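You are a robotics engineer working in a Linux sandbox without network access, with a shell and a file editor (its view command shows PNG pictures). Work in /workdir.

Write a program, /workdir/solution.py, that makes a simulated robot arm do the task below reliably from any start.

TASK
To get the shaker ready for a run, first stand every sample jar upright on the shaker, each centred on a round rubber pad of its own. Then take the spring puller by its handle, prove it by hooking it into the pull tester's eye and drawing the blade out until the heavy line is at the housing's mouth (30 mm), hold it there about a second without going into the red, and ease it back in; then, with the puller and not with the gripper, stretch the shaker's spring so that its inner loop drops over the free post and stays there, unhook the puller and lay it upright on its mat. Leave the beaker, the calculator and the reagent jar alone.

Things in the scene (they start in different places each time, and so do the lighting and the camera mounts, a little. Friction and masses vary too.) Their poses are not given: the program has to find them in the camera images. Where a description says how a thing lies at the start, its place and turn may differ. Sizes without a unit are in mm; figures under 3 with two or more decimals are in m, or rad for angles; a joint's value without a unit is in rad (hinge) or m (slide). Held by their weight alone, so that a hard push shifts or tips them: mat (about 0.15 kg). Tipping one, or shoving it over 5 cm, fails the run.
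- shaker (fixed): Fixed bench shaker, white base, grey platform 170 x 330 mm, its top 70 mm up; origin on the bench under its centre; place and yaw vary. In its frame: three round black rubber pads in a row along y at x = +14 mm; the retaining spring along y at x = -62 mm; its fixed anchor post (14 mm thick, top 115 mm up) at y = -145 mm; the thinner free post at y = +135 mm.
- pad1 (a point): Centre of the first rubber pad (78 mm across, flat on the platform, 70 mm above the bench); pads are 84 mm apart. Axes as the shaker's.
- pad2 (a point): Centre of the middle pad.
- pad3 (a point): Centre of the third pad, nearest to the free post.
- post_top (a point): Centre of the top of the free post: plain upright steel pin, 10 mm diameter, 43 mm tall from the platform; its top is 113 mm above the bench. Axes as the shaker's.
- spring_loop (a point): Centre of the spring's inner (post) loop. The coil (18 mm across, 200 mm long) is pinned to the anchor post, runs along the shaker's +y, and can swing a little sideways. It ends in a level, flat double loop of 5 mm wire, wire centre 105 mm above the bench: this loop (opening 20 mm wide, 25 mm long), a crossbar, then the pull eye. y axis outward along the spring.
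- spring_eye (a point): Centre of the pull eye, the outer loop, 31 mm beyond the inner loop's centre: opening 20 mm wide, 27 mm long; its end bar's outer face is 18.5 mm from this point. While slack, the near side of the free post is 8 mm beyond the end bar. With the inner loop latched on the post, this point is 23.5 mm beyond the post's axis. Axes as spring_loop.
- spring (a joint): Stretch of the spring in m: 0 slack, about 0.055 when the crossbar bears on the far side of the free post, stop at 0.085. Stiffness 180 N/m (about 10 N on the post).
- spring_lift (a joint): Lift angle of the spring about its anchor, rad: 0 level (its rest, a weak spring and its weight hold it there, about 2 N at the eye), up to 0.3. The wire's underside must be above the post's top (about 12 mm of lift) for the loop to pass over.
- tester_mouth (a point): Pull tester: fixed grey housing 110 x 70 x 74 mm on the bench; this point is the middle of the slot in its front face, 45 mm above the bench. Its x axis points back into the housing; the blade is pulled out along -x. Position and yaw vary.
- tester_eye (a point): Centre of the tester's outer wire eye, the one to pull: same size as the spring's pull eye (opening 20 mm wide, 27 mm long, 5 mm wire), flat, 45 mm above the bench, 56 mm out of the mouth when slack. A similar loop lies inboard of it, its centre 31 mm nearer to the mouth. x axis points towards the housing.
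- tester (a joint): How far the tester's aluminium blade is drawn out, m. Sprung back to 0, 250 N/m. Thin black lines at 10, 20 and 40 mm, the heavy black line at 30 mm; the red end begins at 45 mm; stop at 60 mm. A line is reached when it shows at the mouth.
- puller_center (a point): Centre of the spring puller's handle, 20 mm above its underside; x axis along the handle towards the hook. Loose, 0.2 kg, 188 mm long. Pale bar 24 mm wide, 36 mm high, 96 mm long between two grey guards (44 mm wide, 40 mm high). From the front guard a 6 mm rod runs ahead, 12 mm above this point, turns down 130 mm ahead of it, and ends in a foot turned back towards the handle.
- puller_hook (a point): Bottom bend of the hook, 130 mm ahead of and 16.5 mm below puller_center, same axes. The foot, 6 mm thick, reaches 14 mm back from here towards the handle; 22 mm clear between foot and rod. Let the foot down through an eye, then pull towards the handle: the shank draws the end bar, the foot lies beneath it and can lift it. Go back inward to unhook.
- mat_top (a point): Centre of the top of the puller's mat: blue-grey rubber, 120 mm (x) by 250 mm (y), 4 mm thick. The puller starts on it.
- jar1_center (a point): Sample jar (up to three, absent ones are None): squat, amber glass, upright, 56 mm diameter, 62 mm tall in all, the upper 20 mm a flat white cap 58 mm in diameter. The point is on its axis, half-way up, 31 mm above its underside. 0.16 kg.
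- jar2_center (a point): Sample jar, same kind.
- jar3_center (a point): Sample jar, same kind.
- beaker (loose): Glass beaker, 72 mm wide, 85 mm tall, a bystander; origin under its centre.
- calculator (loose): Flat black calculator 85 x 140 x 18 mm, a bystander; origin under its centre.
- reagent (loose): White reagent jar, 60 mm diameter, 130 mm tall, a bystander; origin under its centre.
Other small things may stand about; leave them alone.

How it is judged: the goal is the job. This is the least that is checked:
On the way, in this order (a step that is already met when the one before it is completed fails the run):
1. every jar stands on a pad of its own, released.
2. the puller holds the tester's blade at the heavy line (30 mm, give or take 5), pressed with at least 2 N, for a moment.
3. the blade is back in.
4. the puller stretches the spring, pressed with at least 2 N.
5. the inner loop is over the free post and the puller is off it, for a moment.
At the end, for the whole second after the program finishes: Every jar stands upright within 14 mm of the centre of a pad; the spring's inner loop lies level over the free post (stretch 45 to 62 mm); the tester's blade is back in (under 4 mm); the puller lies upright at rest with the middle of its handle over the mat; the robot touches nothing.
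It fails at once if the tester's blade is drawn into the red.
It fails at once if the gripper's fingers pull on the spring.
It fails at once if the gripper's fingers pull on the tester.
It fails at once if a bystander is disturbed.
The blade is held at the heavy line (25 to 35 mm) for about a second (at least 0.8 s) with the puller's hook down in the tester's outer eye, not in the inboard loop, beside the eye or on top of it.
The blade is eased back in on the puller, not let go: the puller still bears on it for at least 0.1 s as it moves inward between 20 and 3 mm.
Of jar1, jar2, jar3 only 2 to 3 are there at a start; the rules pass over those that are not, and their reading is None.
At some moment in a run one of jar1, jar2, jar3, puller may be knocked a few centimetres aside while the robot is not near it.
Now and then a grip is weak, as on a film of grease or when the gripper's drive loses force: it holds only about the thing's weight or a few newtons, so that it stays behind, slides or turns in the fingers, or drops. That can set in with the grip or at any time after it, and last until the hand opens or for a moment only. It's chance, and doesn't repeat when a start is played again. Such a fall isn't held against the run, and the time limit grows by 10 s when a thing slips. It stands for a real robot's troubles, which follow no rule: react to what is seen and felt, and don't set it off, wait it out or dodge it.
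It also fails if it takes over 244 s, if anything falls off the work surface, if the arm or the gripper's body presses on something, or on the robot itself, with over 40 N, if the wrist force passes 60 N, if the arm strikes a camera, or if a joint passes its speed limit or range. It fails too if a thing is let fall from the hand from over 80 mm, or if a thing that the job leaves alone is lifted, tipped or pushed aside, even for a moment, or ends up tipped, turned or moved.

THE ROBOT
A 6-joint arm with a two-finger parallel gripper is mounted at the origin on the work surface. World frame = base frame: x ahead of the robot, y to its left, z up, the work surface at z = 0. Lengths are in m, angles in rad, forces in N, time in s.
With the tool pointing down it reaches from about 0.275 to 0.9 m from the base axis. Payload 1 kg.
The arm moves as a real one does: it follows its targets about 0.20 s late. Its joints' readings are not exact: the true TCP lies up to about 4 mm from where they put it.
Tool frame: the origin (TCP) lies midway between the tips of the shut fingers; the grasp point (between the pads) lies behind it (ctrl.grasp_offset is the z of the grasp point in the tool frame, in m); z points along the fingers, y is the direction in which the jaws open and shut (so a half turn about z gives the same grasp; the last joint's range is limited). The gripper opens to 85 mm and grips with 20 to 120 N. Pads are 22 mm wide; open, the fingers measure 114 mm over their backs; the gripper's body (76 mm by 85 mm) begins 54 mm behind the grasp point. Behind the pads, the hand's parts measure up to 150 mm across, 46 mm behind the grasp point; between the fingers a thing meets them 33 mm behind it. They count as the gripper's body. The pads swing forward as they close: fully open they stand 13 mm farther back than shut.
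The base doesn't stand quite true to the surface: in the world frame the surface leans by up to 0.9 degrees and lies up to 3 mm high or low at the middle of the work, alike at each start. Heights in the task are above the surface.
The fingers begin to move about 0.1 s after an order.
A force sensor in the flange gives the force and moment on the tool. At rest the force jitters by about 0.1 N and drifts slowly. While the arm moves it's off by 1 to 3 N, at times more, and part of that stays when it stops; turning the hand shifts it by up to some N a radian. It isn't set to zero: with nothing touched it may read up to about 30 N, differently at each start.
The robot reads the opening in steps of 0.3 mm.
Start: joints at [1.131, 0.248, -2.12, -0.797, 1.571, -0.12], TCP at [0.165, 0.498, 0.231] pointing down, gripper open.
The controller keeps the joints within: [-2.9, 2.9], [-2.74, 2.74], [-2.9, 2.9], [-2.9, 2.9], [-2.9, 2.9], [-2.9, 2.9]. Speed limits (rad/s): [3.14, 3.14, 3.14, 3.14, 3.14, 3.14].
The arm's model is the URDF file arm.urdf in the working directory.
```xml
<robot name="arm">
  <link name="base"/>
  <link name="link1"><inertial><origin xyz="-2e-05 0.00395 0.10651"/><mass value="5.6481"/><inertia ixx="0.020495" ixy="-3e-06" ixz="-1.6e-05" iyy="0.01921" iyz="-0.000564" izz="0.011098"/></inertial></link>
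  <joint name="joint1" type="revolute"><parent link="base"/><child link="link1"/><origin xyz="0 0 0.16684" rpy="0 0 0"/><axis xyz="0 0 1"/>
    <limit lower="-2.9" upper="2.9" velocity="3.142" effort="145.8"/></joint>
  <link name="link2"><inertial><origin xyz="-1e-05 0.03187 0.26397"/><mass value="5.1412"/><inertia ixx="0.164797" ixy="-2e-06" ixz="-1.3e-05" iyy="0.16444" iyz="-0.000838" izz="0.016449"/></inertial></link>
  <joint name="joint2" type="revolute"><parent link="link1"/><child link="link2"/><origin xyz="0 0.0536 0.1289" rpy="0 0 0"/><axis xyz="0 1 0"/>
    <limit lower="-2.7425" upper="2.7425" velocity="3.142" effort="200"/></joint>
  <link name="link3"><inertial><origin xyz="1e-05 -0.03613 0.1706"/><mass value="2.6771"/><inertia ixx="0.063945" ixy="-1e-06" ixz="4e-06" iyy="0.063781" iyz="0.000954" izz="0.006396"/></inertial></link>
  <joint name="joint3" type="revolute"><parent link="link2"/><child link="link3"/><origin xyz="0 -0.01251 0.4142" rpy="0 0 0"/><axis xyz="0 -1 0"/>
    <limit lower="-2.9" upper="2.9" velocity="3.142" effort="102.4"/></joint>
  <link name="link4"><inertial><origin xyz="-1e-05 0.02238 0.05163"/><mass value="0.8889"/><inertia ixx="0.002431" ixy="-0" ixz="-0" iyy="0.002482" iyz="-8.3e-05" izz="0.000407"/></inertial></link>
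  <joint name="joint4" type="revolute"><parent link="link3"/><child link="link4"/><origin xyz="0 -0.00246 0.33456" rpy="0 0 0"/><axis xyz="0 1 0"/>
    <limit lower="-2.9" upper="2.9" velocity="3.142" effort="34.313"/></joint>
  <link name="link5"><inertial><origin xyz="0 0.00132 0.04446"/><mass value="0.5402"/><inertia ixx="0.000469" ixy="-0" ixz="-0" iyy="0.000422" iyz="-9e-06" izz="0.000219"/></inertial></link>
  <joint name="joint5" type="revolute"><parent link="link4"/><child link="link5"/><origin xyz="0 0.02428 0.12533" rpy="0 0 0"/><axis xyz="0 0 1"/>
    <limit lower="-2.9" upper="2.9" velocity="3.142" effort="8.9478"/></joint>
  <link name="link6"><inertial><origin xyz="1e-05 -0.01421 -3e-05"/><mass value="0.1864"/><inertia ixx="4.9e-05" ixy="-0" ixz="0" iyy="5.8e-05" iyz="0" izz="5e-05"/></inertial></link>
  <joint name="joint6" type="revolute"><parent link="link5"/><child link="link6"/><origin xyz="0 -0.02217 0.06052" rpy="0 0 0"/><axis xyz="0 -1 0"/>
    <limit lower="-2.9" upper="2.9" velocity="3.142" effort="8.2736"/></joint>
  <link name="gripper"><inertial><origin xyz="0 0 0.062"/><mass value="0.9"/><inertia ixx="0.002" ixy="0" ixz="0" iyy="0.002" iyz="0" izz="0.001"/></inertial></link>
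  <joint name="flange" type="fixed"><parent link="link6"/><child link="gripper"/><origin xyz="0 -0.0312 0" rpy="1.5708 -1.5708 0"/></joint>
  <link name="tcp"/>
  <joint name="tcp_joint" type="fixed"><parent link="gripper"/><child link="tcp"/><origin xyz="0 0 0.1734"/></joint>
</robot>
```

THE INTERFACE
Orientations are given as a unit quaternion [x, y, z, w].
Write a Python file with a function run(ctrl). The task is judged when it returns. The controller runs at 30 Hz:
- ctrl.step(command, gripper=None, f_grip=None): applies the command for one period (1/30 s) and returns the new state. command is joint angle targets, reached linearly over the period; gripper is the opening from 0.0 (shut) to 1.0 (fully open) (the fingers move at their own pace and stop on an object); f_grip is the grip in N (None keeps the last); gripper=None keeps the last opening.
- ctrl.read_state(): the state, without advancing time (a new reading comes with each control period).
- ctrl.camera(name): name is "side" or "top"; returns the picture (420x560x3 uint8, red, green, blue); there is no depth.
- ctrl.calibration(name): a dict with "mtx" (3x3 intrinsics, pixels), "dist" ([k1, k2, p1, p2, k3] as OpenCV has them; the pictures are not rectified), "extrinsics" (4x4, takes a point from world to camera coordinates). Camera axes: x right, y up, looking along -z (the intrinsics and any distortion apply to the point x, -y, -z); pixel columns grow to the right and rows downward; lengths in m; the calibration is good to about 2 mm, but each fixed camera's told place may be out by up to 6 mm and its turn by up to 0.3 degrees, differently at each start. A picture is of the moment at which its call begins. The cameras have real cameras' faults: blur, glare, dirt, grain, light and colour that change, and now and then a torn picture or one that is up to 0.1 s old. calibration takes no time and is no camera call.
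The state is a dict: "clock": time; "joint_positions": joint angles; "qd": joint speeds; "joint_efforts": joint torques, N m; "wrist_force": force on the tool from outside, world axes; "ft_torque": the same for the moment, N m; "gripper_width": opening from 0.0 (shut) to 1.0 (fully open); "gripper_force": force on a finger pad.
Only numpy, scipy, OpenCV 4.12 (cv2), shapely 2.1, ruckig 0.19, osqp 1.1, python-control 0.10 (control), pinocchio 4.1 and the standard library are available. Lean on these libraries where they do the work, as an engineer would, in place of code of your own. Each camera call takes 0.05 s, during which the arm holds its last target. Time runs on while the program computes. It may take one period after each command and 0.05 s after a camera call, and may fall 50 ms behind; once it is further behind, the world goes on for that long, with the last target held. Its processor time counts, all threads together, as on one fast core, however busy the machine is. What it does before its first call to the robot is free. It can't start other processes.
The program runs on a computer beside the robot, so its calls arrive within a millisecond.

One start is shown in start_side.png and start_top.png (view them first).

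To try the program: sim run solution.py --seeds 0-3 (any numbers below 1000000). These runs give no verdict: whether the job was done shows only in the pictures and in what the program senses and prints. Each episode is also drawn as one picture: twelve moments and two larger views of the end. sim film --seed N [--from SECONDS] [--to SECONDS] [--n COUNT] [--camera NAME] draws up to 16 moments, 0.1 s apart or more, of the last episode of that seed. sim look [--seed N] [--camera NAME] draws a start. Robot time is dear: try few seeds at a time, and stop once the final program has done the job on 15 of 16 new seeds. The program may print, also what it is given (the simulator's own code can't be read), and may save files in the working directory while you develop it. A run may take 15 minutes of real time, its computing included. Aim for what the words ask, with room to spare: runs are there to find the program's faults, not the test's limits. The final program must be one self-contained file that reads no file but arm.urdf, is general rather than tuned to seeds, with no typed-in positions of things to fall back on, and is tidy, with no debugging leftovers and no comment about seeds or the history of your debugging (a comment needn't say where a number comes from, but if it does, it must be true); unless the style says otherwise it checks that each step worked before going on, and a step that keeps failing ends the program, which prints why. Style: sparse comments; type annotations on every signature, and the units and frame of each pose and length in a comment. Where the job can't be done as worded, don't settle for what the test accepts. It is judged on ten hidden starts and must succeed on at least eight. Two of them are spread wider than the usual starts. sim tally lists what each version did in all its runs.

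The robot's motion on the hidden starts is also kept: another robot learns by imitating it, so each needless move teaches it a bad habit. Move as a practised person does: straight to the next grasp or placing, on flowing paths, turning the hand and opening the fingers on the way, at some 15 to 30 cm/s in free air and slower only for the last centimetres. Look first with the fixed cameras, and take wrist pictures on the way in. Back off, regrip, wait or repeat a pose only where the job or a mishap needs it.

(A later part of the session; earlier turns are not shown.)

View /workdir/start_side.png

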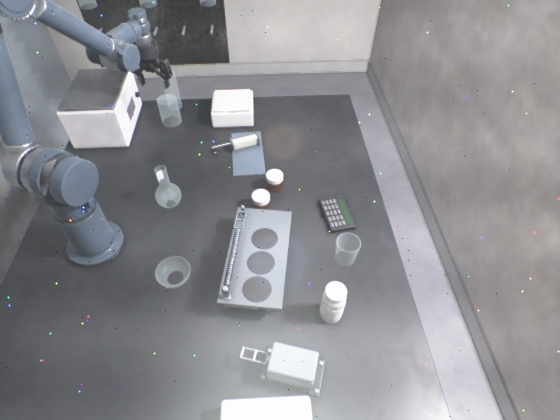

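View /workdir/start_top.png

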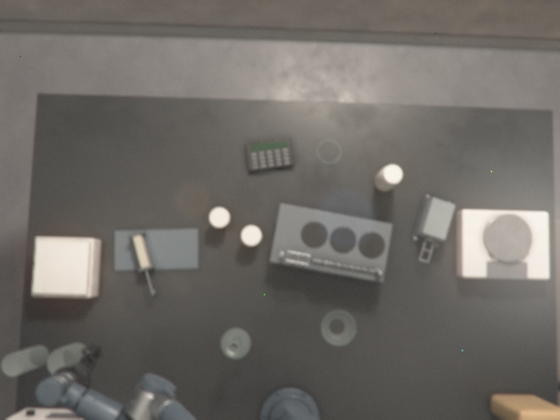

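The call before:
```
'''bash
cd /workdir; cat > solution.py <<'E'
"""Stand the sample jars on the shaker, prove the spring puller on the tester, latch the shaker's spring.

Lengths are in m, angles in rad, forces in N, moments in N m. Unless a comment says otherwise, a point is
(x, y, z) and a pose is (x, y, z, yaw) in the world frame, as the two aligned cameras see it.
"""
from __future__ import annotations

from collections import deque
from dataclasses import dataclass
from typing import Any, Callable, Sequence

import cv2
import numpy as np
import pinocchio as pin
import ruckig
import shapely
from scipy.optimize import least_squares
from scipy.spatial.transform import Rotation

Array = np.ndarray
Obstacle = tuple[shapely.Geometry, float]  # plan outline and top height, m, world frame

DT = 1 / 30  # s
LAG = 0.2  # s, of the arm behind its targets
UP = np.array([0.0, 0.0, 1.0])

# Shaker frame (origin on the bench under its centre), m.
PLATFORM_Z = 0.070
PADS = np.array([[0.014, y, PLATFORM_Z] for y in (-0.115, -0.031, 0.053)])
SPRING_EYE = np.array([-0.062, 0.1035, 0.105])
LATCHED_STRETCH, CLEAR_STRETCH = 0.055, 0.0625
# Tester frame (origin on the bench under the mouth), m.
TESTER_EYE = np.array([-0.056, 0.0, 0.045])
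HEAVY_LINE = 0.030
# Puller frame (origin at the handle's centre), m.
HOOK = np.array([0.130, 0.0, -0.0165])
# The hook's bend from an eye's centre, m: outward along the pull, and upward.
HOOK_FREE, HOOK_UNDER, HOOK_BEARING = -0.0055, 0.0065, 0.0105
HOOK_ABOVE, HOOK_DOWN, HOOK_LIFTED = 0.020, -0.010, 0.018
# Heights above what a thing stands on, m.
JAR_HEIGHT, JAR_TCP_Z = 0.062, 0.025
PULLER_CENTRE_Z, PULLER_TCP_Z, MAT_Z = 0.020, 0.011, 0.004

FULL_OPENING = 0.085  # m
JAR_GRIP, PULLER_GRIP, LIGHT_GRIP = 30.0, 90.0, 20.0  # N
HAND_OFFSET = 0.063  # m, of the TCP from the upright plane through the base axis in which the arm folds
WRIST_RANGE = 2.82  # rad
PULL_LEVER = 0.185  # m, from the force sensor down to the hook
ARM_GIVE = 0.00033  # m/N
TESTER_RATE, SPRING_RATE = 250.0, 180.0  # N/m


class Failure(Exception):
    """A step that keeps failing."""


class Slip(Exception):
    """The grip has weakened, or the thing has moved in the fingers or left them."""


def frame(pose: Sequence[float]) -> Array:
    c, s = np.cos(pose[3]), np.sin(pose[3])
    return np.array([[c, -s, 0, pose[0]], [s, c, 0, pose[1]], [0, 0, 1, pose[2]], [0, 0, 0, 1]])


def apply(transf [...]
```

    """Both cameras, and the finding of things in their pictures."""

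    def __init__(self, ctrl: Any) -> None:
        self.top, self.side = self.cameras = [Camera(ctrl, "top"), Camera(ctrl, "side")]
        self.landmarks: list[tuple[Array, Array]] = []

    def snap(self, count: int = 1) -> None:
        for camera in self.cameras:
            camera.snap(count)

    def candidates(self, shape: Shape, z: float, count: int, centre: Sequence[float] = (0.575, 0.0),
                   half: Sequence[float] = (0.40, 0.68)) -> list[Array]:
        """Rough poses at height z within a world rectangle, by default all that the arm works over."""
        cell = 0.005
        middle = shape.sketch[:, :3].mean(0)
        points, normals = shape.sketch[:, :3] - middle, np.cross(UP, shape.sketch[:, 3:6])
        rim = int(np.linalg.norm(points, axis=1).max() / cell) + 2
        corner = np.subtract(centre, half)
        nx, ny = (2 * np.array(half) / cell).astype(int)
        field = sum(c.slopes(z + middle[2], corner - rim * cell, cell, (nx + 2 * rim, ny + 2 * rim))
                    for c in self.cameras)
        yaws = [0.0] if shape.round else np.radians(np.arange(0, 180, 7.5))
        scores = []
        for yaw in yaws:
            turn = frame((0, 0, 0, yaw))
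            cells = np.rint(apply(turn, points)[:, :2] / cell).astype(int) + rim
            scores.append(sum(field[v:v + ny, u:u + nx] @ k
                              for (u, v), k in zip(cells, apply(turn, normals)[:, :2].astype(np.float32))))
        best, turns = np.max(scores, 0), np.argmax(scores, 0)
        poses = []
        for _ in range(count):
            v, u = np.unravel_index(best.argmax(), best.shape)
            cv2.circle(best, (int(u), int(v)), 7, -1e3, -1)
            for yaw in [0.0] if shape.round else yaws[turns[v, u]] - np.array([0, np.pi]):
                xy = corner + cell * np.array([u, v]) - apply(frame((0, 0, 0, yaw)), middle)[:2]
                poses.append(np.array([*xy, z, yaw]))
        return poses

    def refine(self, shape: Shape, pose: Array, cameras: Sequence[Camera],
               reaches: Sequence[float] = (4, 3, 2, 2)) -> Sighting:
        """Fit the place and yaw of a thing that stands level at the given height."""
        views = []
        for camera in cameras:
            outline = shape.outline.copy()
            if shape.round:
                # On the near side, a cap's outline is its lower rim.
                near = outline[:, :2] @ (camera.place - pose[:3])[:2] > 0
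                outline[near, 2] -= 0.020
                outline[near, 6] = EDGE if camera is self.top else RIM
            views.append((camera, outline))
        free = np.eye(4)[[0, 1] if shape.round else [0, 1, 3]]
        x, support = fit(views, lambda v: frame(pose + v @ free), [0.02, 0.02, 0.3][:len(free)], reaches)
        return Sighting(pose + x @ free, support)

    def each(self, shape: Shape, pose: Array) -> tuple[Sighting, Sighting]:
        """Separate fits by the top and the side camera."""
        top = self.refine(shape, pose, [self.top])
        return top, self.refine(shape, top.pose if top.support[0] > 0.8 else pose, [self.side])

    def landmark(self, shape: Shape, z: float) -> Sighting:
        """Find a thing in each camera on its own, and align the cameras on it."""
        options = []
        for pose in self.candidates(shape, z, 6):
            first = [self.refine(shape, pose, [c], (5, 3, 2)) for c in self.cameras]
            lead = max(first, key=lambda s: s.support[0])
            options.append([s if s is lead or s.support[0] > 0.7 else self.refine(shape, lead.pose, [c], (7, 4, 2, 2))
                            for s, c in zip(first, self.cameras)])
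        seen = max(options, key=lambda o: o[0].support[0] + o[1].support[0])
        support = np.array([s.support[0] for s in seen])
        if support.min() > 0.55 and apart(seen[0].pose, seen[1].pose) < 0.03:
            for key in shape.keys:
                points = [apply(frame(s.pose), key) for s in seen]
                self.landmarks.append((points[0], np.array([c.project(p) for c, p in zip(self.cameras, points)])))
            self.align()
        return self.refine(shape, seen[support.argmax()].pose, self.cameras)

    def align(self) -> None:
        """Find the least mounting errors under which both cameras agree on the landmarks."""
        points, pixels = map(np.array, zip(*self.landmarks))
        sigma = np.array(([0.003] * 3 + [0.0025] * 3) * 2)

        def residuals(v: Array) -> Array:
            moved = points + np.c_[v[12:].reshape(-1, 2), np.zeros(len(points))]
            misses = []
            for i, camera in enumerate(self.cameras):
                camera.correct(v[6 * i:6 * i + 6])
                misses.append((camera.project(moved) - pixels[:, i]).ravel() / 0.3)
            return np.r_[misses[0], misses[1], v[:12] / sigma]

        residuals(least_squares(residuals, np.zeros(12 + 2 * len(points)), method="lm", x_scale=0.003, ftol=1e-3).x)

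    def drawn(self, eye: Array, stretch: float, lift: float = 0.0) -> tuple[Array, float]:
        """Stretch and leftward shift (m, eye frame) of a double loop near an expected stretch, and the support."""
        x, support = fit([(c, LOOPS) for c in self.cameras],
                         lambda v: frame(eye) @ frame((-stretch - v[0], v[1], lift, 0)), (0.006, 0.004))
        return x + (stretch, 0), support.max()


# ---------------------------------------------------------------- moving

def stroke(delta: Array, speed: float) -> Array:
    """Per-period increments of a smooth, straight change of pose; speed in m/s."""
    size = max(np.linalg.norm(delta[:3]), abs(delta[3]) * speed / 1.7)
    if size < 1e-5:
        return np.array([delta], float)
    order, path = ruckig.InputParameter(1), ruckig.Trajectory(1)
    order.current_position, order.target_position = [0.0], [size]
    order.max_velocity, order.max_acceleration, order.max_jerk = [speed], [0.8], [min(4.0, 40 * speed)]
    ruckig.Ruckig(1).calculate(order, path)
    times = np.linspace(0, path.duration, int(np.ceil(path.duration / DT)) + 1)
    return np.outer(np.diff([path.at_time(t)[0][0] / size for t in times]), delta)


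def overlay(plan: Array, steps: Array, start: int) -> Array:
    total = np.zeros((max(len(plan), start + len(steps)), 4))
    total[:len(plan)] = plan
    total[start:start + len(steps)] += steps
    return total


# A body is a set of upright cylinders, one per row: x, y, radius, underside (m, TCP frame turned z up).
def hand_body(opening: float) -> Array:
    fingers = [[0, s * (opening / 2 + 0.006), 0.012, 0.0] for s in (-1, 1)]
    knuckles = [[0, s * (0.044 + opening / 8), 0.021, 0.060] for s in (-1, 1)]
    return np.array(fingers + knuckles + [[0, 0, 0.048, 0.070]])


def puller_body(grasp: Array) -> Array:
    spine = apply(grasp, [[x, 0, -PULLER_CENTRE_Z] for x in (-0.04, 0, 0.04, 0.075, 0.1, 0.125)])
    return np.c_[spine[:, :2], [0.026, 0.02, 0.026, 0.008, 0.008, 0.008], spine[:, 2]]


def gaps(poses: Array, body: Array, outline: shapely.Geometry) -> Array:
    """Plan distance from each cylinder of a body, at each pose, to an outline."""
    centres = (poses[:, 0] + 1j * poses[:, 1])[:, None] + np.outer(np.exp(1j * poses[:, 3]), body[:, 0] + 1j * body[:, 1])
    return shapely.distance(shapely.points(centres.real, centres.imag), outline) - body[:, 2]


def clearance(poses: Array, body: Array, obstacles: Sequence[Obstacle]) -> Array:
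    return np.min([np.where(poses[:, 2:3] + body[:, 3] < top + 0.004, gaps(poses, body, outline), 1.0).min(1)
                   for outline, top in obstacles], 0)


def arc(start: Array, goal: Array, body: Array, obstacles: Sequence[Obstacle], floor: float) -> Array:
    """Rise, traverse and descent, overlapped as far as the obstacles allow.

    Away from both ends the body also stays above the floor height, for the things that are not mapped.
    """
    across = stroke((goal - start) * (1, 1, 0, 1), 0.27)
    path = start + across.cumsum(0)
    reach = np.linalg.norm(body[:, :2], axis=1).max()
    from_ends = np.min([np.linalg.norm((path - end) * (1, 1, 0, reach), axis=1) for end in (start, goal)], 0)
    need = floor - body[:, 3].min() - 1.2 * (0.08 - from_ends).clip(0)
    for outline, top in obstacles:
        need = np.maximum(need, np.where(gaps(path, body, outline) < 0.014, top + 0.012 - body[:, 3], 0).max(1))
    need[from_ends < 0.0015] = 0
    top = max(start[2], goal[2], need.max() + 0.016)
    rise, fall = stroke(np.array([0, 0, top - start[2], 0]), 0.2), stroke(np.array([0, 0, goal[2] - top, 0]), 0.18)

    def clears(plan: Array, delay: int) -> bool:
        return bool(np.all(start[2] + plan[:, 2].cumsum()[delay:delay + len(need)] >= need))

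    delay = next(d for d in range(len(rise) + 1) if clears(overlay(rise, across, d), d))
    plan = overlay(rise, across, delay)
    starts = range(max(len(rise) - 6, len(plan) - len(fall), 0), len(plan) + 1)
    return next(p for p in (overlay(plan, fall, s) for s in starts) if clears(p, delay))


class Arm:
    """Moves the TCP, pointing down, along a plan of overlapping strokes, and watches the grip."""

    def __init__(self, ctrl: Any, model: pin.Model) -> None:
        self.ctrl, self.model, self.data = ctrl, model, model.createData()
        self.tcp = model.getFrameId("tcp")
        self.state = ctrl.read_state()
        self.q = np.array(self.state["joint_positions"])
        self.bias = np.zeros(3)  # m, world axes: where the cameras see the TCP, less where the joints put it
        self.target = self.pose()
        self.plan = np.zeros((0, 4))
        self.forces = deque([self.state["wrist_force"][2]] * 20, maxlen=20)
        self.moments = deque([np.array(self.state["ft_torque"])], maxlen=6)
        self.opening, self.grip = FULL_OPENING, JAR_GRIP
        self.held_width: float | None = None
        self.suspect = False

    def hand(self) -> Array:
        """The TCP frame turned z up, by the joint readings."""
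        pin.framesForwardKinematics(self.model, self.data, np.array(self.state["joint_positions"]))
        return frame((*self.bias, 0)) @ self.data.oMf[self.tcp].homogeneous @ np.diag([1.0, -1, -1, 1])

    def pose(self) -> Array:
        """The TCP's pose; its yaw is not wrapped, so that it tells how far the wrist is wound."""
        hand, q = self.hand(), self.state["joint_positions"]
        return np.r_[hand[:3, 3], q[0] - q[5] + wrap(np.arctan2(hand[1, 0], hand[0, 0]) - q[0] + q[5])]

    def width(self) -> float:
        return self.state["gripper_width"] * FULL_OPENING

    def shift_bias(self, change: Array) -> None:
        self.bias = self.bias + change
        self.target = self.target + np.r_[change, 0]

    def solve(self, pose: Array) -> Array:
        goal = pin.SE3(frame(pose - np.r_[self.bias, 0]) @ np.diag([1.0, -1, -1, 1]))
        q = self.q
        for _ in range(3):
            jac = pin.computeFrameJacobian(self.model, self.data, q, self.tcp)
            pin.framesForwardKinematics(self.model, self.data, q)
            error = pin.log6(self.data.oMf[self.tcp].actInv(goal)).vector
            q = q + np.linalg.solve(jac.T @ jac + 1e-6 * np.eye(6), jac.T @ error)
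        return q.clip(self.model.lowerPositionLimit + 0.02, self.model.upperPositionLimit - 0.02)

    def tick(self) -> None:
        if len(self.plan):
            self.target, self.plan = self.target + self.plan[0], self.plan[1:]
        self.q = self.q + (self.solve(self.target) - self.q).clip(-2.6 * DT, 2.6 * DT)
        self.state = self.ctrl.step(self.q, self.opening / FULL_OPENING, self.grip)
        self.forces.append(self.state["wrist_force"][2])
        self.moments.append(np.array(self.state["ft_torque"]))
        if self.held_width is None:
            return
        if self.width() < self.held_width - 0.006:
            self.held_width = None
            raise Slip("it left the fingers")
        if not self.suspect and self.state["gripper_force"] < 0.65 * self.grip:
            self.suspect = True
            raise Slip("the grip weakened")

    def end(self) -> Array:
        return self.target + self.plan.sum(0)

    def move(self, delta: Array, speed: float, overlap: float = 0.0) -> None:
        """Append a stroke (m, world axes) that begins `overlap` seconds before the plan ends."""
        start = max(0, len(self.plan) - round(overlap / DT))
        self.plan = overlay(self.plan, stroke(np.r_[delta, 0], speed), start)

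    def steer(self, delta: Array, speed: float) -> None:
        """Add a stroke (m, world axes) that begins at once."""
        self.plan = overlay(self.plan, stroke(np.r_[delta, 0], speed), 0)

    def hop(self, goal: Array, body: Array, obstacles: Sequence[Obstacle], floor: float) -> None:
        self.plan = overlay(self.plan, arc(self.end(), goal, body, obstacles, floor), max(0, len(self.plan) - 7))

    def run(self, settle: float = 0.0, until: Callable[[], bool] | None = None) -> bool:
        """Play the plan and `settle` seconds more; True if `until` cut that short."""
        for _ in range(len(self.plan) + round(settle / DT)):
            self.tick()
            if until and until():
                return True
        return False

    def brake(self) -> None:
        self.plan = self.plan[:6] * np.linspace(0.85, 0.1, 6)[:len(self.plan), None]

    def halt(self) -> None:
        """Stop where the hand is now, not where its target has run ahead to."""
        self.plan = self.plan[:0]
        self.target = np.r_[self.pose()[:3], self.target[3]]

    def pressed(self, force: float) -> bool:
        """Whether something has just begun to push the hand up."""
        history = np.array(self.forces)
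        return history[-2:].mean() - np.median(history[:-5]) > force

    def close(self, grip: float, width: float) -> bool:
        """Shut the fingers; True if they hold something of that width."""
        self.opening, self.grip, self.suspect = 0.0, grip, False
        self.run(0.8, lambda: not len(self.plan) and self.state["gripper_force"] > 0.8 * grip)
        self.run(0.07)
        if abs(self.width() - width) < 0.004 and self.state["gripper_force"] > 0.65 * grip:
            self.held_width = self.width()
        return self.held_width is not None

    def open(self, opening: float) -> None:
        self.opening, self.held_width = opening, None


def wrist_yaw(point: Array, yaw: float) -> float:
    """The hand's yaw at a point that is nearest to the wanted one and within the wrist's range."""
    base = np.arctan2(point[1], point[0]) - np.arcsin(HAND_OFFSET / np.linalg.norm(point[:2]))
    return base + np.clip(wrap(yaw - base), -WRIST_RANGE, WRIST_RANGE)


def hand_pose(grasp: Array, point: Array, place: Array, yaw: float) -> Array:
    """The TCP pose that brings a point (puller frame) of the held puller to a place, the hook towards yaw."""
    offset, wanted = apply(grasp, point), yaw - np.arctan2(grasp[1, 0], grasp[0, 0])
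    turn = wanted
    for _ in range(2):
        turn = wrist_yaw(place - apply(frame((0, 0, 0, turn)), offset), wanted)
    return np.r_[place - apply(frame((0, 0, 0, turn)), offset), turn]


def eye_point(eye: Array, outward: float, up: float, left: float = 0.0) -> Array:
    """World point by an eye, whose pose has its yaw pointing inward."""
    return apply(frame(eye), (-outward, left, up))


# ---------------------------------------------------------------- the job

@dataclass(eq=False)
class Thing:
    shape: Shape
    pose: Array
    seen: bool = True  # at the last review
    in_side_view: bool = True  # glare can hide a thing from the side camera
    placed: Array | None = None  # TCP pose at which it was let go, until it has been seen there


class Job:
    def __init__(self, ctrl: Any) -> None:
        model = pin.buildModelFromUrdf("arm.urdf")
        self.arm, self.eyes = Arm(ctrl, model), Eyes(ctrl)
        self.aside = self.arm.target.copy()  # the start, where the arm hides nothing
        self.jars: list[Thing] = []
        self.bias_samples = 0
        self.grasp = np.eye(4)  # the puller's frame in the hand's
        self.sighted = np.eye(4)  # the same, as it appears at the eye being worked on
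        self.tare = np.zeros(3)
        self.survey()

    # -------- looking

    def survey(self) -> None:
        eyes = self.eyes
        for _ in range(4):
            eyes.snap(3)
            eyes.landmarks.clear()
            found = [eyes.landmark(SHAKER, 0.0), eyes.landmark(TESTER, 0.0),
                     eyes.landmark(PULLER, MAT_Z + PULLER_CENTRE_Z)]
            self.shaker, self.tester = (eyes.refine(shape, s.pose, eyes.cameras).pose
                                        for shape, s in zip((SHAKER, TESTER), found))
            self.platform = plan_box(self.shaker, -0.085, -0.165, 0.085, 0.165)
            self.puller, self.jars = Thing(PULLER, found[2].pose), []
            self.review()
            if eyes.landmarks and min(s.support.max() for s in found) > 0.55 and len(self.jars) >= 2:
                break
        else:
            raise Failure("cannot make out the shaker, the tester, the puller and the jars")
        self.pads = apply(frame(self.shaker), PADS)
        self.mat_spot = self.puller.pose.copy()
        self.tester_eye = np.r_[apply(frame(self.tester), TESTER_EYE), self.tester[3]]
        self.spring_eye = np.r_[apply(frame(self.shaker), SPRING_EYE), self.shaker[3] - np.pi / 2]

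    def ground(self, pose: Array) -> float:
        return PLATFORM_Z if shapely.contains_xy(self.platform, pose[0], pose[1]) else 0.0

    def sight(self, shape: Shape, pose: Array) -> tuple[Array, Array] | None:
        """A loose thing's pose near a guess and the support in each camera, if either shows it well."""
        top, side = self.eyes.each(shape, pose)
        support = np.r_[top.support, side.support]
        good = support > ((0.78, 0.6) if shape.round else (0.72, 0.68))
        if good.all() and not shape.round:
            return self.eyes.refine(shape, top.pose, self.eyes.cameras).pose, support
        return (top.pose if good[0] else side.pose, support) if good.any() else None

    def update(self, thing: Thing, pose: Array, support: Array) -> None:
        # The side camera alone places things less well, so it only reports real moves.
        if support[0] > 0.72 or apart(pose, thing.pose) > 0.008 or abs(wrap(pose[3] - thing.pose[3])) > 0.1:
            thing.pose = pose
        thing.seen, thing.in_side_view = True, support[1] > (0.6 if thing.shape.round else 0.68)
        if thing.placed is not None and support[0] > 0.78:
            self.learn_bias(thing.placed, pose)
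            thing.placed = None

    def learn_bias(self, hand: Array, seen: Array) -> None:
        """The jaws centre what they grip, which shows the cameras' offset from the arm along their line."""
        jaws = heading(hand[3] + np.pi / 2)
        miss = (seen[:3] - hand[:3] - self.arm.bias) @ jaws
        if abs(miss) < 0.013:
            self.arm.shift_bias(miss * jaws / (self.bias_samples + 1.1))
            self.bias_samples += 1

    def review(self) -> None:
        """Bring the loose things' poses up to date from the latest pictures."""
        for thing in self.jars + ([self.puller] if self.arm.held_width is None else []):
            sighting = self.sight(thing.shape, thing.pose)
            thing.seen = False
            if sighting and apart(sighting[0], thing.pose) < 0.02:
                self.update(thing, *sighting)
        self.search_jars()
        if not self.puller.seen and self.arm.held_width is None:
            self.search_puller()

    def search_jars(self) -> None:
        eyes, cap = self.eyes, JAR.keys[0]
        guesses = eyes.candidates(JAR, 0.0, 7) + eyes.candidates(JAR, PLATFORM_Z, 4, self.shaker[:2], (0.19, 0.19))
        for guess in guesses:
            known = [j.pose[:3] + cap for j in self.jars if j.seen]
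            if self.ground(guess) != guess[2] or any(
                    np.linalg.norm(c.project(guess[:3] + cap) - c.project(k)) < 7 for c in eyes.cameras for k in known):
                continue
            sighting = self.sight(JAR, guess)
            if sighting is None:
                continue
            pose, support = sighting
            missing = min((j for j in self.jars if not j.seen), key=lambda j: apart(j.pose, pose), default=None)
            certain = support[0] > 0.78 and support[1] > 0.4 and not self.is_reagent(pose, support[1])
            if missing and (certain or (apart(missing.pose, pose) < 0.11 and support.max() > 0.7)):
                missing.placed, missing.pose = None, pose
                self.update(missing, pose, support)
            elif certain and len(self.jars) < len(PADS):
                self.jars.append(Thing(JAR, pose, in_side_view=support[1] > 0.6))

    def is_reagent(self, pose: Array, side_support: float) -> bool:
        """Whether the side camera rather shows this white disc at the height of the reagent jar's lid."""
        if pose[2] > 0:
            return False
        lens, cap = self.eyes.top.place, pose[:3] + JAR.keys[0]
        lid = lens + (cap - lens) * (lens[2] - 0.130) / (lens[2] - cap[2])
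        tall = self.eyes.refine(JAR, np.r_[lid - JAR.keys[0], 0], [self.eyes.side])
        return tall.support[0] > side_support

    def search_puller(self) -> None:
        last = self.puller.pose
        guesses = self.eyes.candidates(PULLER, last[2], 4, last[:2], (0.14, 0.14))
        sightings = [s for s in (self.sight(PULLER, guess) for guess in guesses) if s]
        if sightings:
            pose, support = max(sightings, key=lambda s: s[1].max() + s[1].mean())
            self.puller.pose = pose
            self.update(self.puller, pose, support)

    def ensure_seen(self, things: Sequence[Thing]) -> None:
        """Look again, from aside if need be, until all these things have been seen."""
        for attempt in range(4):
            if all(t.seen for t in things):
                return
            if attempt == 1:
                self.hop(self.aside, floor=0.16)
            self.arm.run(LAG)
            self.eyes.snap(2 if attempt else 1)
            self.review()
        if not all(t.seen for t in things):
            raise Failure("a jar or the puller is no longer to be seen standing upright")

    # -------- handling

    def obstacles(self, held: Thing | None = None) -> list[Obstacle]:
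        found = [(self.platform, PLATFORM_Z), (plan_box(self.shaker, -0.077, -0.155, -0.047, 0.180), 0.115),
                 (plan_box(self.tester, -0.01, -0.045, 0.12, 0.045), 0.074),
                 (plan_box(self.tester, -0.075, -0.015, 0, 0.015), 0.048)]
        found += [(shapely.Point(j.pose[:2]).buffer(0.029, 4), j.pose[2] + JAR_HEIGHT)
                  for j in self.jars if j is not held]
        if held is not self.puller:
            found.append((plan_box(self.puller.pose, -0.054, -0.022, 0.133, 0.022), self.puller.pose[2] + 0.02))
        return found

    def hop(self, goal: Array, held: Thing | None = None, floor: float = 0.09) -> None:
        body = hand_body(max(self.arm.opening, self.arm.width()))
        if held is self.puller:
            body = np.vstack([body, puller_body(self.grasp)])
        elif held:
            body = np.vstack([body, [0, 0, 0.029, -JAR_TCP_Z]])
        self.arm.hop(goal, body, self.obstacles(held), floor)

    def reach_for(self, thing: Thing, goal: Array, opening: float, review: bool = False) -> bool:
        """Go to a grasp, with a glance at the thing on the way in; False if the hand had to stop short."""
        arm, before = self.arm, thing.pose
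        self.hop(goal)
        start = arm.pose()
        arm.run(until=lambda: arm.pose()[2] > start[2] + 0.04 or apart(arm.pose(), start) > 0.01
                or np.linalg.norm((arm.target - goal)[:3]) < 0.105)
        arm.open(opening)
        arm.run(until=lambda: np.linalg.norm((arm.target - goal)[:3]) < 0.105)
        if review and not self.jars_stay_seated():
            arm.brake()
            return False
        if thing.in_side_view:
            self.eyes.side.snap()
            glance = self.eyes.refine(thing.shape, before, [self.eyes.side])
            if glance.support[0] < 0.52 or apart(glance.pose, before) > 0.009 or abs(glance.pose[3] - before[3]) > 0.1:
                arm.brake()
                thing.seen = False
                self.ensure_seen([thing])
                if apart(thing.pose, before) < 0.005:
                    thing.in_side_view = False
                return False
        if arm.run(LAG / 2, lambda: arm.pressed(9.0)):
            arm.halt()
            self.back_off(thing)
            return False
        return True

    def back_off(self, thing: Thing) -> None:
        """Let go, rise clear and find the thing again."""
        arm = self.arm
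        arm.open(FULL_OPENING if thing.shape.round else 0.055)
        arm.run(0.3)
        arm.move(UP * max(0.0, self.ground(arm.end()) + 0.115 - arm.end()[2]), 0.2)
        thing.seen, thing.placed = False, None
        self.ensure_seen([thing])

    def touch_down(self, depth: float, speed: float) -> bool:
        """Finish the plan, then sink by up to `depth` until the held thing stands."""
        arm = self.arm
        start = arm.end()[2]
        arm.move(-depth * UP, speed, overlap=0.2)
        landed = arm.run(LAG, lambda: arm.pressed(2.8 if arm.pose()[2] < start + 0.004 else 8.0))
        arm.halt()
        return landed

    # -------- jars

    def is_seated(self, jar: Thing) -> bool:
        return jar.pose[2] > 0 and min(apart(jar.pose, pad) for pad in self.pads) < 0.0095

    def jars_stay_seated(self) -> bool:
        """A quick look, for use on the move."""
        for cameras in ([self.eyes.top], [self.eyes.side]):
            cameras[0].snap()
            for jar in self.jars:
                glance = self.eyes.refine(JAR, jar.pose, cameras, (3, 2, 2))
                if cameras[0] is self.eyes.top:
                    jar.seen = glance.support[0] > 0.78
                    if jar.seen:
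                        self.update(jar, glance.pose, np.array([glance.support[0], 1.0]))
                elif not jar.seen:
                    jar.seen = glance.support[0] > 0.55 and apart(glance.pose, jar.pose) < 0.009
            if all(jar.seen for jar in self.jars):
                break
        return all(jar.seen and self.is_seated(jar) for jar in self.jars)

    def jar_grasp(self, jar: Thing, pad_yaw: float) -> tuple[float, Array, float]:
        """Merit, TCP pose and opening of the grasp that has room for the fingers and needs little turning."""
        turns = np.radians(np.arange(-90, 91, 10))
        poses = np.array([[*jar.pose[:2], jar.pose[2] + JAR_TCP_Z, pad_yaw + turn] for turn in turns])
        options = []
        for opening in (FULL_OPENING, 0.076):
            room = clearance(poses, hand_body(opening), self.obstacles(jar)) + (opening - FULL_OPENING) / 4
            merit = room.clip(max=0.014) - 0.003 * np.abs(turns) + (opening - FULL_OPENING) / 10
            options.append((merit.max(), poses[merit.argmax()], opening))
        return max(options, key=lambda option: option[0])

    def free_pad(self, jar: Thing, waiting: int) -> Array | None:
        """The nearest free pad for a jar on the shaker; else one that leaves the nearer pads for later jars."""
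        free = sorted((pad for pad in self.pads if all(j is jar or apart(j.pose, pad) > 0.066 for j in self.jars)),
                      key=lambda pad: apart(pad, jar.pose))
        if not free:
            return None
        return free[0] if jar.pose[2] > 0 else free[min(waiting, len(free)) - 1]

    def seat_jars(self) -> None:
        self.ensure_seen(self.jars)
        for _ in range(14):
            waiting = [j for j in self.jars if not self.is_seated(j)]
            if not waiting:
                return
            hand = self.arm.end()
            pad_yaw = hand[3] + wrap(2 * (self.shaker[3] + np.pi / 2 - hand[3])) / 2
            pad_yaw = pad_yaw - np.pi * np.sign(pad_yaw) if abs(pad_yaw) > 2.2 else pad_yaw
            options = [(j, self.free_pad(j, len(waiting)), *self.jar_grasp(j, pad_yaw)) for j in waiting]
            options = [o for o in options if o[1] is not None]
            if not options:
                raise Failure("no pad is free")
            jar, pad, _, grasp, opening = max(options, key=lambda o: o[0].pose[2] + o[2] - 0.02 * apart(o[3], hand))
            if self.reach_for(jar, grasp, opening):
                self.move_jar(jar, np.r_[pad + JAR_TCP_Z * UP, pad_yaw])
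        raise Failure("the jars will not stay on their pads")

    def move_jar(self, jar: Thing, goal: Array) -> None:
        arm, source = self.arm, self.arm.end()
        if not arm.close(JAR_GRIP, 0.057):
            self.back_off(jar)
            return
        self.hop(goal + (0, 0, 0.006, 0), jar)
        depth, speed = 0.018, 0.018
        while True:
            try:
                self.touch_down(depth, speed)
                break
            except Slip as slip:
                print(f"jar slipped: {slip}")
                near_source = apart(arm.pose(), source) < 0.015 and apart(source, goal) > 0.03
                if arm.held_width is None:
                    arm.brake()
                    jar.pose = jar.pose if near_source else np.r_[arm.pose()[:2], self.ground(arm.pose()), 0]
                    self.back_off(jar)
                    return
                # The jar may hang lower by now, so feel for the ground from higher up.
                if near_source:
                    arm.halt()
                    goal = source
                    arm.move((goal - arm.end())[:3] * (1, 1, 0), 0.1)
                    arm.move(UP * min(0.0, goal[2] + 0.03 - arm.end()[2]), 0.15, overlap=0.2)
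                else:
                    low = (arm.target[2] + arm.plan[:, 2].cumsum() < goal[2] + 0.03) & ~arm.plan[:, :2].any(1)
                    arm.plan = arm.plan[~low]
                depth, speed = arm.end()[2] - goal[2] + 0.012, 0.035
        hand = arm.pose()
        jar.pose = np.r_[hand[:2], self.ground(hand), 0]
        jar.placed = None if arm.suspect else hand - np.r_[arm.bias, 0]
        arm.open(0.076)
        arm.run(0.1)
        self.eyes.snap()
        self.review_others(jar)
        if not self.is_seated(jar):
            self.back_off(jar)

    def review_others(self, hidden: Thing) -> None:
        """Review while the hand hides one jar, which keeps its pose."""
        pose, placed, hidden.placed = hidden.pose, hidden.placed, None
        self.review()
        hidden.pose, hidden.placed, hidden.seen, hidden.in_side_view = pose, placed, True, True

    # -------- puller

    def puller_grasp(self, eyes: Sequence[Array]) -> Array:
        """Of the two ways round, the TCP pose from which the wrist can serve these eyes with least turning."""
        pose = self.puller.pose
        options = []
        for flip in (0.0, np.pi):
            grasp = frame((0, 0, PULLER_CENTRE_Z - PULLER_TCP_Z, flip))
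            stops = [(np.zeros(3), pose[:3], pose[3])] + [(HOOK, eye_point(e, 0.02, 0), e[3]) for e in eyes]
            hands = [hand_pose(grasp, *stop) for stop in stops]
            short = np.array([abs(wrap(hand[3] + flip - stop[2])) for hand, stop in zip(hands, stops)])
            turning = np.abs(np.diff([self.arm.end()[3]] + [hand[3] for hand in hands])).sum()
            options.append((turning + 100 * short.sum() + 100 * short[0], hands[0]))
        return min(options, key=lambda option: option[0])[1]

    def take_puller(self, eyes: Sequence[Array], check_jars: bool) -> None:
        arm = self.arm
        for _ in range(8):
            if check_jars:
                self.seat_jars()
            self.ensure_seen([self.puller])
            goal = self.puller_grasp(eyes)
            if not self.reach_for(self.puller, goal, 0.055, check_jars):
                continue
            arm.run(LAG / 2)
            hand = arm.pose()
            if not arm.close(PULLER_GRIP, 0.023):
                self.back_off(self.puller)
                continue
            along = (self.puller.pose - hand)[:3] @ heading(hand[3])
            flip = 0.0 if np.cos(hand[3] - self.puller.pose[3]) > 0 else np.pi
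            self.grasp = frame((along, 0, self.puller.pose[2] - hand[2], flip))
            self.eyes.snap()
            shift, support = fit([(c, ROD) for c in self.eyes.cameras],
                                 lambda v: arm.hand() @ frame((0, v[0], 0, 0)) @ self.grasp, [0.005])
            if support.max() > 0.6:
                arm.shift_bias(0.8 * shift[0] * heading(hand[3] + np.pi / 2))
            return
        raise Failure("cannot get hold of the puller")

    def hook(self) -> Array:
        return apply(self.arm.hand() @ self.sighted, HOOK)

    def outward(self, eye: Array) -> float:
        """How far the hook is outward of an eye's slack centre."""
        return (eye[:3] - self.hook()) @ heading(eye[3])

    def load(self, eye: Array) -> float:
        """Pitching moment on the wrist: positive when the hook is pulled inward or pushed up."""
        return (self.tare - np.mean(list(self.arm.moments)[-2:], 0)) @ heading(eye[3] + np.pi / 2)

    def aim(self, eye: Array, outward: float, up: float, left: float = 0.0) -> Array:
        """The stroke from the plan's end that brings the hook to a point by the eye."""
        return eye_point(eye, outward, up, left) - apply(frame(self.arm.end()) @ self.sighted, HOOK)

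    def sight_hook(self) -> bool:
        """Measure where the hook is; False if the puller is not seen sitting square in the hand."""
        self.eyes.snap(2)
        hand, views = self.arm.hand(), [(c, PULLER_FRONT) for c in self.eyes.cameras]

        def held(v: Array) -> Array:
            return self.grasp @ pin.SE3(pin.exp3(np.array([0, v[3], 0])), v[:3]).homogeneous

        fits = [fit(views, lambda v: hand @ held(v), (0.002, 0.003, 0.003, 0.015), start=(along, 0, 0, 0))
                for along in (0.0, -0.006, 0.006)]
        x, support = max(fits, key=lambda f: f[1].mean() - 3 * abs(f[0][0]))
        square = support.max() > 0.45 and abs(x[3]) < 0.05
        self.sighted = held(x) if square else self.grasp
        return square

    def hook_in(self, eye: Array) -> None:
        """Let the foot down through an eye, trying beside the aim if it lands on the wire."""
        arm = self.arm
        self.hop(hand_pose(self.grasp, HOOK, eye_point(eye, HOOK_FREE, HOOK_ABOVE), eye[3]), self.puller, 0.15)
        for attempt, (out, left) in enumerate(0.001 * np.array([(0, 0), (5, 0), (-5, 0), (0, 6), (0, -6), (9, 0)])):
            arm.run(LAG + 0.05)
            if not self.sight_hook() and attempt:
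                raise Slip("it is not where the hand should hold it")
            self.tare = np.mean(list(arm.moments)[-3:], 0)
            stroke_in = self.aim(eye, HOOK_FREE + out, HOOK_DOWN, left)
            arm.move(stroke_in * (1, 1, 0), 0.05)
            arm.steer(stroke_in * UP, 0.035)
            if not arm.run(LAG / 2, lambda: self.load(eye) > 0.3):
                return
            arm.halt()
            if self.hook()[2] < eye[2] - 0.004:
                return
            print("the hook landed on the wire")
            arm.move(self.aim(eye, HOOK_FREE, HOOK_ABOVE) * UP, 0.1)
        raise Slip("the hook will not go into the eye")

    def lift_out(self, eye: Array) -> None:
        """Raise the hook out of an eye, going further in if the foot catches the end bar."""
        arm = self.arm
        for _ in range(4):
            low = arm.end()[2]
            arm.move(0.024 * UP, 0.045, overlap=0.1)
            if not arm.run(until=lambda: self.load(eye) < -0.17 and arm.pose()[2] > low + 0.001):
                return
            print("the foot caught on the way out")
            arm.halt()
            arm.move((low - arm.end()[2]) * UP, 0.05)
            arm.move(0.004 * heading(eye[3]), 0.03)
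        raise Failure("cannot unhook the puller")

    def let_back(self, eye: Array) -> None:
        """After a mishap: give way until the pull is gone, then unhook."""
        arm, inward = self.arm, heading(eye[3])
        arm.halt()
        if self.hook()[2] > eye[2] + HOOK_DOWN + 0.005 and self.outward(eye) < HOOK_BEARING and abs(self.load(eye)) < 0.12:
            arm.move(self.aim(eye, 0, HOOK_ABOVE) * UP, 0.06)
            return
        free = self.aim(eye, HOOK_FREE, 0) @ inward
        if self.load(eye) > 0.15:
            arm.move(free * inward, 0.04)
            arm.run(LAG, lambda: self.load(eye) < 0.1)
            arm.halt()
        arm.move(self.aim(eye, 0, HOOK_DOWN) * UP, 0.04)
        arm.move(min(self.aim(eye, HOOK_FREE, 0) @ inward, HOOK_BEARING - HOOK_FREE) * inward, 0.04)
        if arm.run(LAG, lambda: abs(self.load(eye)) > 0.8):
            arm.halt()
        self.lift_out(eye)

    def prove(self) -> None:
        """Draw the tester's blade to the heavy line, hold it, and ease it back."""
        arm, eye = self.arm, self.tester_eye
        inward, per_metre = heading(eye[3]), TESTER_RATE * PULL_LEVER
        full = HEAVY_LINE * (1 + TESTER_RATE * ARM_GIVE)
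        arm.move(self.aim(eye, HOOK_BEARING + full, 0) @ inward * inward, 0.05)
        arm.run(until=lambda: self.load(eye) > 0.3 or self.outward(eye) > HOOK_BEARING + 0.018)
        if self.load(eye) < 0.3:
            raise Slip("the hook does not draw the blade")
        bearing = self.outward(eye) - self.load(eye) / per_metre - 0.001
        arm.steer((HOOK_BEARING - bearing) * inward, 0.03)
        for _ in range(3):
            arm.run(LAG)
            felt = self.outward(eye) - bearing
            if self.load(eye) < 0.6 * felt * per_metre:
                raise Slip("it slid while drawing the blade")
            self.eyes.snap()
            (seen, _), support = self.eyes.drawn(eye, felt)
            blade = seen if support > 0.55 else felt
            if abs(blade - HEAVY_LINE) < 0.0025:
                break
            arm.move((blade - HEAVY_LINE) * inward, 0.03)
        else:
            raise Slip("the blade does not come to the heavy line")
        holding = self.load(eye)
        if arm.run(1.0, lambda: self.load(eye) < 0.75 * holding):
            raise Slip("it slid while holding the blade")
        bearing = self.outward(eye) - blade
        arm.move(self.aim(eye, bearing + HOOK_FREE - HOOK_BEARING, 0) @ inward * inward, 0.05)
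        if arm.run(until=lambda: self.load(eye) < 0.15 and self.outward(eye) > bearing + 0.012):
            raise Slip("it slid while easing the blade back")
        self.lift_out(eye)
        # Half of the hook's offset along the pull is put down to where the hand took the handle.
        sighted_along = (np.linalg.inv(self.grasp) @ self.sighted)[0, 3]
        self.grasp = self.grasp @ frame(((sighted_along + bearing - HOOK_BEARING) / 2, 0, 0, 0))

    def latch(self) -> None:
        """Lift the spring's end, draw its inner loop over the post, and let it settle there."""
        arm, eye = self.arm, self.spring_eye
        inward, per_metre = heading(eye[3]), SPRING_RATE * PULL_LEVER
        arm.move(self.aim(eye, HOOK_UNDER, 0) @ inward * inward, 0.05)
        for left in (0.0, 0.0, 0.004, -0.004):
            arm.move(self.aim(eye, 0, HOOK_LIFTED) * UP, 0.07, overlap=0.12)
            far = HOOK_BEARING + CLEAR_STRETCH * (1 + SPRING_RATE * ARM_GIVE)
            arm.move(self.aim(eye, far, 0) @ inward * inward, 0.07, overlap=0.1)
            if arm.run(LAG, lambda: self.load(eye) < 0.7 * per_metre * (self.outward(eye) - HOOK_BEARING) - 0.6):
                raise Slip("the hook does not draw the spring")
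            felt = self.outward(eye) - HOOK_BEARING
            self.eyes.snap()
            (stretch, aside), support = self.eyes.drawn(eye, felt, self.hook()[2] + 0.0055 - eye[2])
            if support < 0.55:
                stretch, aside = felt, 0.0
            bearing = self.outward(eye) - stretch
            arm.move((stretch - CLEAR_STRETCH) * inward + (left - aside) * np.cross(UP, inward), 0.04)
            arm.steer(self.aim(eye, 0, HOOK_DOWN) * UP, 0.05)
            arm.move((CLEAR_STRETCH - LATCHED_STRETCH + 0.02) * inward, 0.035, overlap=0.05)
            arm.run(LAG, lambda: self.load(eye) < 0.3 or self.outward(eye) - bearing < LATCHED_STRETCH - 0.007)
            if self.load(eye) < 0.9:
                if self.outward(eye) - bearing > LATCHED_STRETCH + 0.006:
                    raise Slip("it slid while lowering the spring")
                free = self.outward(eye) + HOOK_FREE - HOOK_BEARING
                arm.steer(self.aim(eye, free, 0) @ inward * inward, 0.03)
                self.lift_out(eye)
                return
            print("the loop did not drop over the post")
            arm.halt()
        raise Failure("the spring's loop will not drop over the post")

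    def is_latched(self) -> bool:
        """By the latest pictures."""
        (stretch, _), latched = self.eyes.drawn(self.spring_eye, LATCHED_STRETCH)
        others = [self.eyes.drawn(self.spring_eye, s)[1] for s in (0.0, 0.023)]
        return abs(stretch - LATCHED_STRETCH) < 0.008 and latched > max(others) - 0.05

    def lay_down(self, spot: Array, yaws: Sequence[float]) -> None:
        """Lay the puller with its centre at a spot, in the first of these headings that has room."""
        arm = self.arm
        poses = np.array([hand_pose(self.grasp, np.zeros(3), spot[:3], yaw) for yaw in yaws])
        body = np.vstack([hand_body(0.055), puller_body(self.grasp)])
        room = clearance(poses, body, self.obstacles(self.puller)).clip(max=0.015)
        goal = poses[np.argmax(room - 0.003 * np.abs(poses[:, 3] - arm.end()[3]))]
        while True:
            # A slipped puller may hang askew; a light grip lets the ground level it.
            high, speed = (0.045, 0.04) if arm.suspect else (0.007, 0.02)
            try:
                far = apart(goal, arm.end()) > 0.12
                self.hop(goal + (0, 0, high, 0), self.puller, 0.15 if arm.suspect and far else 0.09 * far)
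                if arm.suspect:
                    arm.run(until=lambda: len(arm.plan) < 8)
                    arm.grip = LIGHT_GRIP
                self.touch_down(high + 0.009, speed)
                break
            except Slip:
                if arm.held_width is None:
                    raise
                arm.brake()
        self.puller.pose = self.expected_rest()
        arm.open(0.055)
        arm.run(0.25)

    def expected_rest(self) -> Array:
        """Where the puller would lie if it left the hand now."""
        held = self.arm.hand() @ self.grasp
        rest = np.r_[held[:3, 3], np.arctan2(held[1, 0], held[0, 0])]
        return at_height(rest, PULLER_CENTRE_Z + (MAT_Z if apart(rest, self.mat_spot) < 0.08 else self.ground(rest)))

    def return_puller(self) -> None:
        self.lay_down(self.mat_spot, self.expected_rest()[3] + np.radians(np.arange(-180, 180, 15)))

    def with_puller(self, eyes: Sequence[Array], step: Callable[[], None], done: Callable[[], bool]) -> None:
        """Hook into the first eye and do a step there, taking the puller anew after each slip."""
        arm, eye = self.arm, eyes[0]
        for attempt in range(6):
            if arm.held_width is None:
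                self.take_puller(eyes, check_jars=eye is self.tester_eye and not attempt)
            source = self.expected_rest()
            self.sighted = self.grasp
            try:
                self.hook_in(eye)
                step()
                return
            except Slip as slip:
                print(f"puller slipped: {slip}")
                arm.suspect = True
            self.recover_puller(eye, source)
            if done():
                return
        raise Failure("the puller keeps slipping")

    def recover_puller(self, eye: Array, source: Array) -> None:
        """Put a slipping puller down nearby, or find a dropped one."""
        arm = self.arm
        try:
            if arm.held_width is not None:
                hook = self.hook()
                if apart(hook, eye) < 0.1 and hook[2] < eye[2] + 0.026:
                    self.let_back(eye)
                else:
                    arm.brake()
                lane = np.r_[eye_point(self.tester_eye, HOOK[0] + 0.04, 0)[:2], PULLER_CENTRE_Z, self.tester_eye[3]]
                here = self.expected_rest()
                if apart(here, source) < 0.015 and source[2] < 0.03 and arm.pose()[2] < 0.09 and apart(hook, eye) > 0.03:
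                    self.lay_down(source, [source[3]])
                elif apart(here, lane) < apart(here, self.mat_spot):
                    self.lay_down(lane, [lane[3]])
                else:
                    self.return_puller()
            else:
                arm.brake()
                self.puller.pose = self.expected_rest()
        except Slip:
            arm.brake()
            self.puller.pose = self.expected_rest()
        self.back_off(self.puller)

    # -------- the whole

    def finish(self) -> None:
        """Lay the puller on its mat, and put right whatever has been knocked or has not held."""
        arm = self.arm
        for _ in range(5):
            if arm.held_width is not None:
                try:
                    self.return_puller()
                except Slip as slip:
                    print(f"puller slipped: {slip}")
                    arm.brake()
                    self.puller.pose = self.expected_rest()
            for jar in self.jars:
                jar.seen = False
            self.back_off(self.puller)
            self.ensure_seen(self.jars)
            if not self.is_latched():
                self.eyes.snap(3)
            if not self.is_latched():
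                self.with_puller([self.spring_eye], self.latch, self.is_latched)
            elif apart(self.puller.pose, self.mat_spot) > 0.025:
                self.take_puller([], check_jars=False)
            elif not all(self.is_seated(jar) for jar in self.jars):
                self.seat_jars()
            else:
                return
        raise Failure("the bench will not come to the wanted state")

    def run(self) -> None:
        self.with_puller([self.tester_eye, self.spring_eye], self.prove, lambda: False)
        self.with_puller([self.spring_eye], self.latch, self.is_latched)
        self.finish()


def run(ctrl: Any) -> None:
    cv2.setNumThreads(1)
    try:
        Job(ctrl).run()
        print("done")
    except Failure as failure:
        print(f"stopped: {failure}")
E
cat > dev/t2.py <<'E'
import sys;sys.path[:0]=['dev','.']
sys.dont_write_bytecode=True
from solution import *
import pickle,time
np.set_printoptions(precision=2,suppress=True,linewidth=200)
cv2.setNumThreads(1)
class C:
    def __init__(s,i): s.d=pickle.load(open(f'data/s{i}.pkl','rb'));s.k=0
    def calibration(s,n): return s.d['cal'][n]
    def camera(s,n): s.k+=1; return s.d[n][s.k%6]
    def read_state(s): return dict(joint_positions=np.array([1.131, 0.248, -2.12, -0.797, 1.571, -0.12]),wrist_force=np.zeros(3),ft_torque=np.zeros(3),gripper_width=1)
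for i in range(24):
    t=time.time();J=Job(C(i));t=time.time()-t;e=J.eyes;t1=time.time();J.review();t1=time.time()-t1
    o=[]
    for j in J.jars+[J.puller]:
        a,b=e.each(j.shape,j.pose);o.append('%.2f/%.2f%s'%(a.support[0],b.support[0],((b.pose-a.pose)[:2]*1e3).round()))
    g=J.puller_grasp([J.tester_eye,J.spring_eye])
    print(i,'%.2f %.3f'%(t,t1),len(J.jars),*o,J.puller.seen,J.is_latched(),'%.0f'%np.degrees(g[3]),[round(J.jar_grasp(j,J.shaker[3]+1.57)[0]*1e3) for j in J.jars],e.drawn(J.spring_eye,0)[0]*1e3)
E
python3 dev/t2.py
```

```text
0 0.36 0.033 3 0.96/0.85[-2.  1.] 0.92/0.94[-3.  2.] 0.95/0.95[-2.  3.] 0.90/0.91[-0. -0.] True False 162 [14, 14, 13] [ 1.86 -0.71]
1 0.37 0.030 2 0.97/0.85[-1.  5.] 0.95/0.99[-2.  3.] 0.92/0.94[-1. -0.] True False 174 [14, 13] [ 0.08 -0.78]
2 0.36 0.030 3 0.98/0.80[1. 1.] 0.96/0.89[ 2. -0.] 0.97/0.85[1. 1.] 0.90/0.94[-2. -3.] True False 18 [13, 14, 13] [0.12 0.76]
3 0.35 0.035 3 0.98/0.71[0. 2.] 0.98/0.72[-1.  3.] 0.96/0.54[-1.  5.] 0.93/0.91[-0. -0.] True False 182 [6, 14, 14] [0.82 0.06]
4 0.34 0.029 3 0.96/0.92[-2.  2.] 0.93/0.93[-2.  3.] 0.93/0.93[-2.  2.] 0.85/0.85[ 2. -1.] True False 177 [14, 14, 12] [ 0.05 -0.96]
5 0.32 0.031 3 0.96/0.89[-2.  9.] 0.96/0.83[-3.  8.] 0.93/0.79[-4.  9.] 0.90/0.33[-10.   3.] True False 191 [13, 14, 14] [-0.24 -0.02]
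6 0.33 0.031 2 0.95/0.94[1. 3.] 0.95/0.90[1. 1.] 0.86/0.89[-1. -0.] True False 195 [14, 14] [-0.74 -0.99]
7 0.33 0.031 3 0.96/0.91[0. 2.] 0.97/0.92[1. 2.] 0.90/0.98[1. 2.] 0.91/0.90[-2. -1.] True False 180 [12, 12, 14] [-0.18  0.44]
8 0.33 0.028 3 0.98/0.90[-1.  3.] 0.97/0.88[-1.  1.] 0.95/0.93[-1.  2.] 0.94/0.84[ 1. -1.] True False 174 [14, 14, 14] [-0.48 -0.83]
9 0.33 0.029 3 0.96/0.79[-1.  3.] 0.92/0.81[-2.  4.] 0.96/0.49[-3. 15.] 0.63/0.89[-1.  1.] True False 187 [14, 14, 14] [ 0.66 -1.13]
10 0.33 0.029 3 0.97/0.91[2. 1.] 0.96/0.90[1. 3.] 0.93/0.89[1. 3.] 0.85/0.85[-3.  1.] True False 195 [11, 14, 14] [ 2.56 -1.32]
11 0.31 0.022 3 0.97/0.87[-2.  4.] 0.95/0.92[-2.  4.] 0.96/0.82[-1.  2.] 0.75/0.57[ 4. 10.] True False 191 [14, 14, 13] [ 0.58 -1.34]
12 0.34 0.032 3 0.97/0.96[-1.  4.] 0.98/0.98[-2.  3.] 0.98/0.97[-2.  2.] 0.91/0.84[-1. -1.] True False 178 [14, 14, 14] [-0.88 -0.16]
13 0.35 0.037 3 0.96/0.71[-1.  3.] 0.97/0.70[-1.  4.] 0.92/0.80[-2.  4.] 0.92/0.92[-1.  0.] True False 179 [14, 14, 14] [ 0.81 -0.99]
14 0.35 0.037 3 0.97/0.98[0. 0.] 0.97/0.89[0. 2.] 0.96/0.91[1. 2.] 0.92/0.87[-1. -2.] True False 176 [14, 14, 14] [0.22 0.06]
15 0.34 0.027 2 0.97/0.89[-1.  0.] 0.96/0.90[0. 2.] 0.94/0.80[ 0. -1.] True False 198 [14, 14] [0.43 0.62]
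16 0.36 0.035 3 0.97/0.98[-2.  2.] 0.97/0.98[-2.  0.] 0.98/0.98[-2.  2.] 0.92/0.69[-0. -0.] True False 21 [12, 13, 13] [-0.68 -4.23]
17 0.35 0.033 3 0.97/0.89[-1.  4.] 0.96/0.85[-2.  4.] 0.90/0.79[-2.  5.] 0.93/0.87[ 1. -1.] True False 162 [14, 14, 14] [ 0.35 -1.94]
18 0.35 0.033 3 0.98/0.88[-3.  7.] 0.97/0.98[-3.  6.] 0.91/0.94[-5.  7.] 0.85/0.88[3. 1.] True False 163 [13, 13, 14] [-0.01 -2.08]
19 0.34 0.030 3 0.98/0.92[-0.  1.] 0.98/0.93[-2.  2.] 0.97/0.98[-2.  1.] 0.92/0.84[ 0. -1.] True False 190 [-4, 14, 14] [-1.1  -0.91]
20 0.35 0.030 2 0.98/0.98[-0.  5.] 0.98/0.98[-1.  3.] 0.90/0.81[ 0. -0.] True False 184 [14, 14] [-0.62 -0.86]
21 0.35 0.032 3 0.97/0.96[-3.  2.] 0.89/0.89[-4.  1.] 0.96/0.90[-3.  1.] 0.88/0.80[ 3. -0.] True False 8 [12, 14, 14] [0.22 0.86]
22 0.35 0.033 2 0.94/0.91[-1.  2.] 0.97/0.89[-2.  2.] 0.91/0.95[-1.  0.] True False 187 [14, 14] [ 0.28 -0.03]
23 0.37 0.036 3 0.95/0.95[-4.  3.] 0.96/0.97[-4.  4.] 0.91/0.89[-5.  4.] 0.90/0.83[ 1. -1.] True False 174 [14, 14, 14] [0.85 1.32]
```

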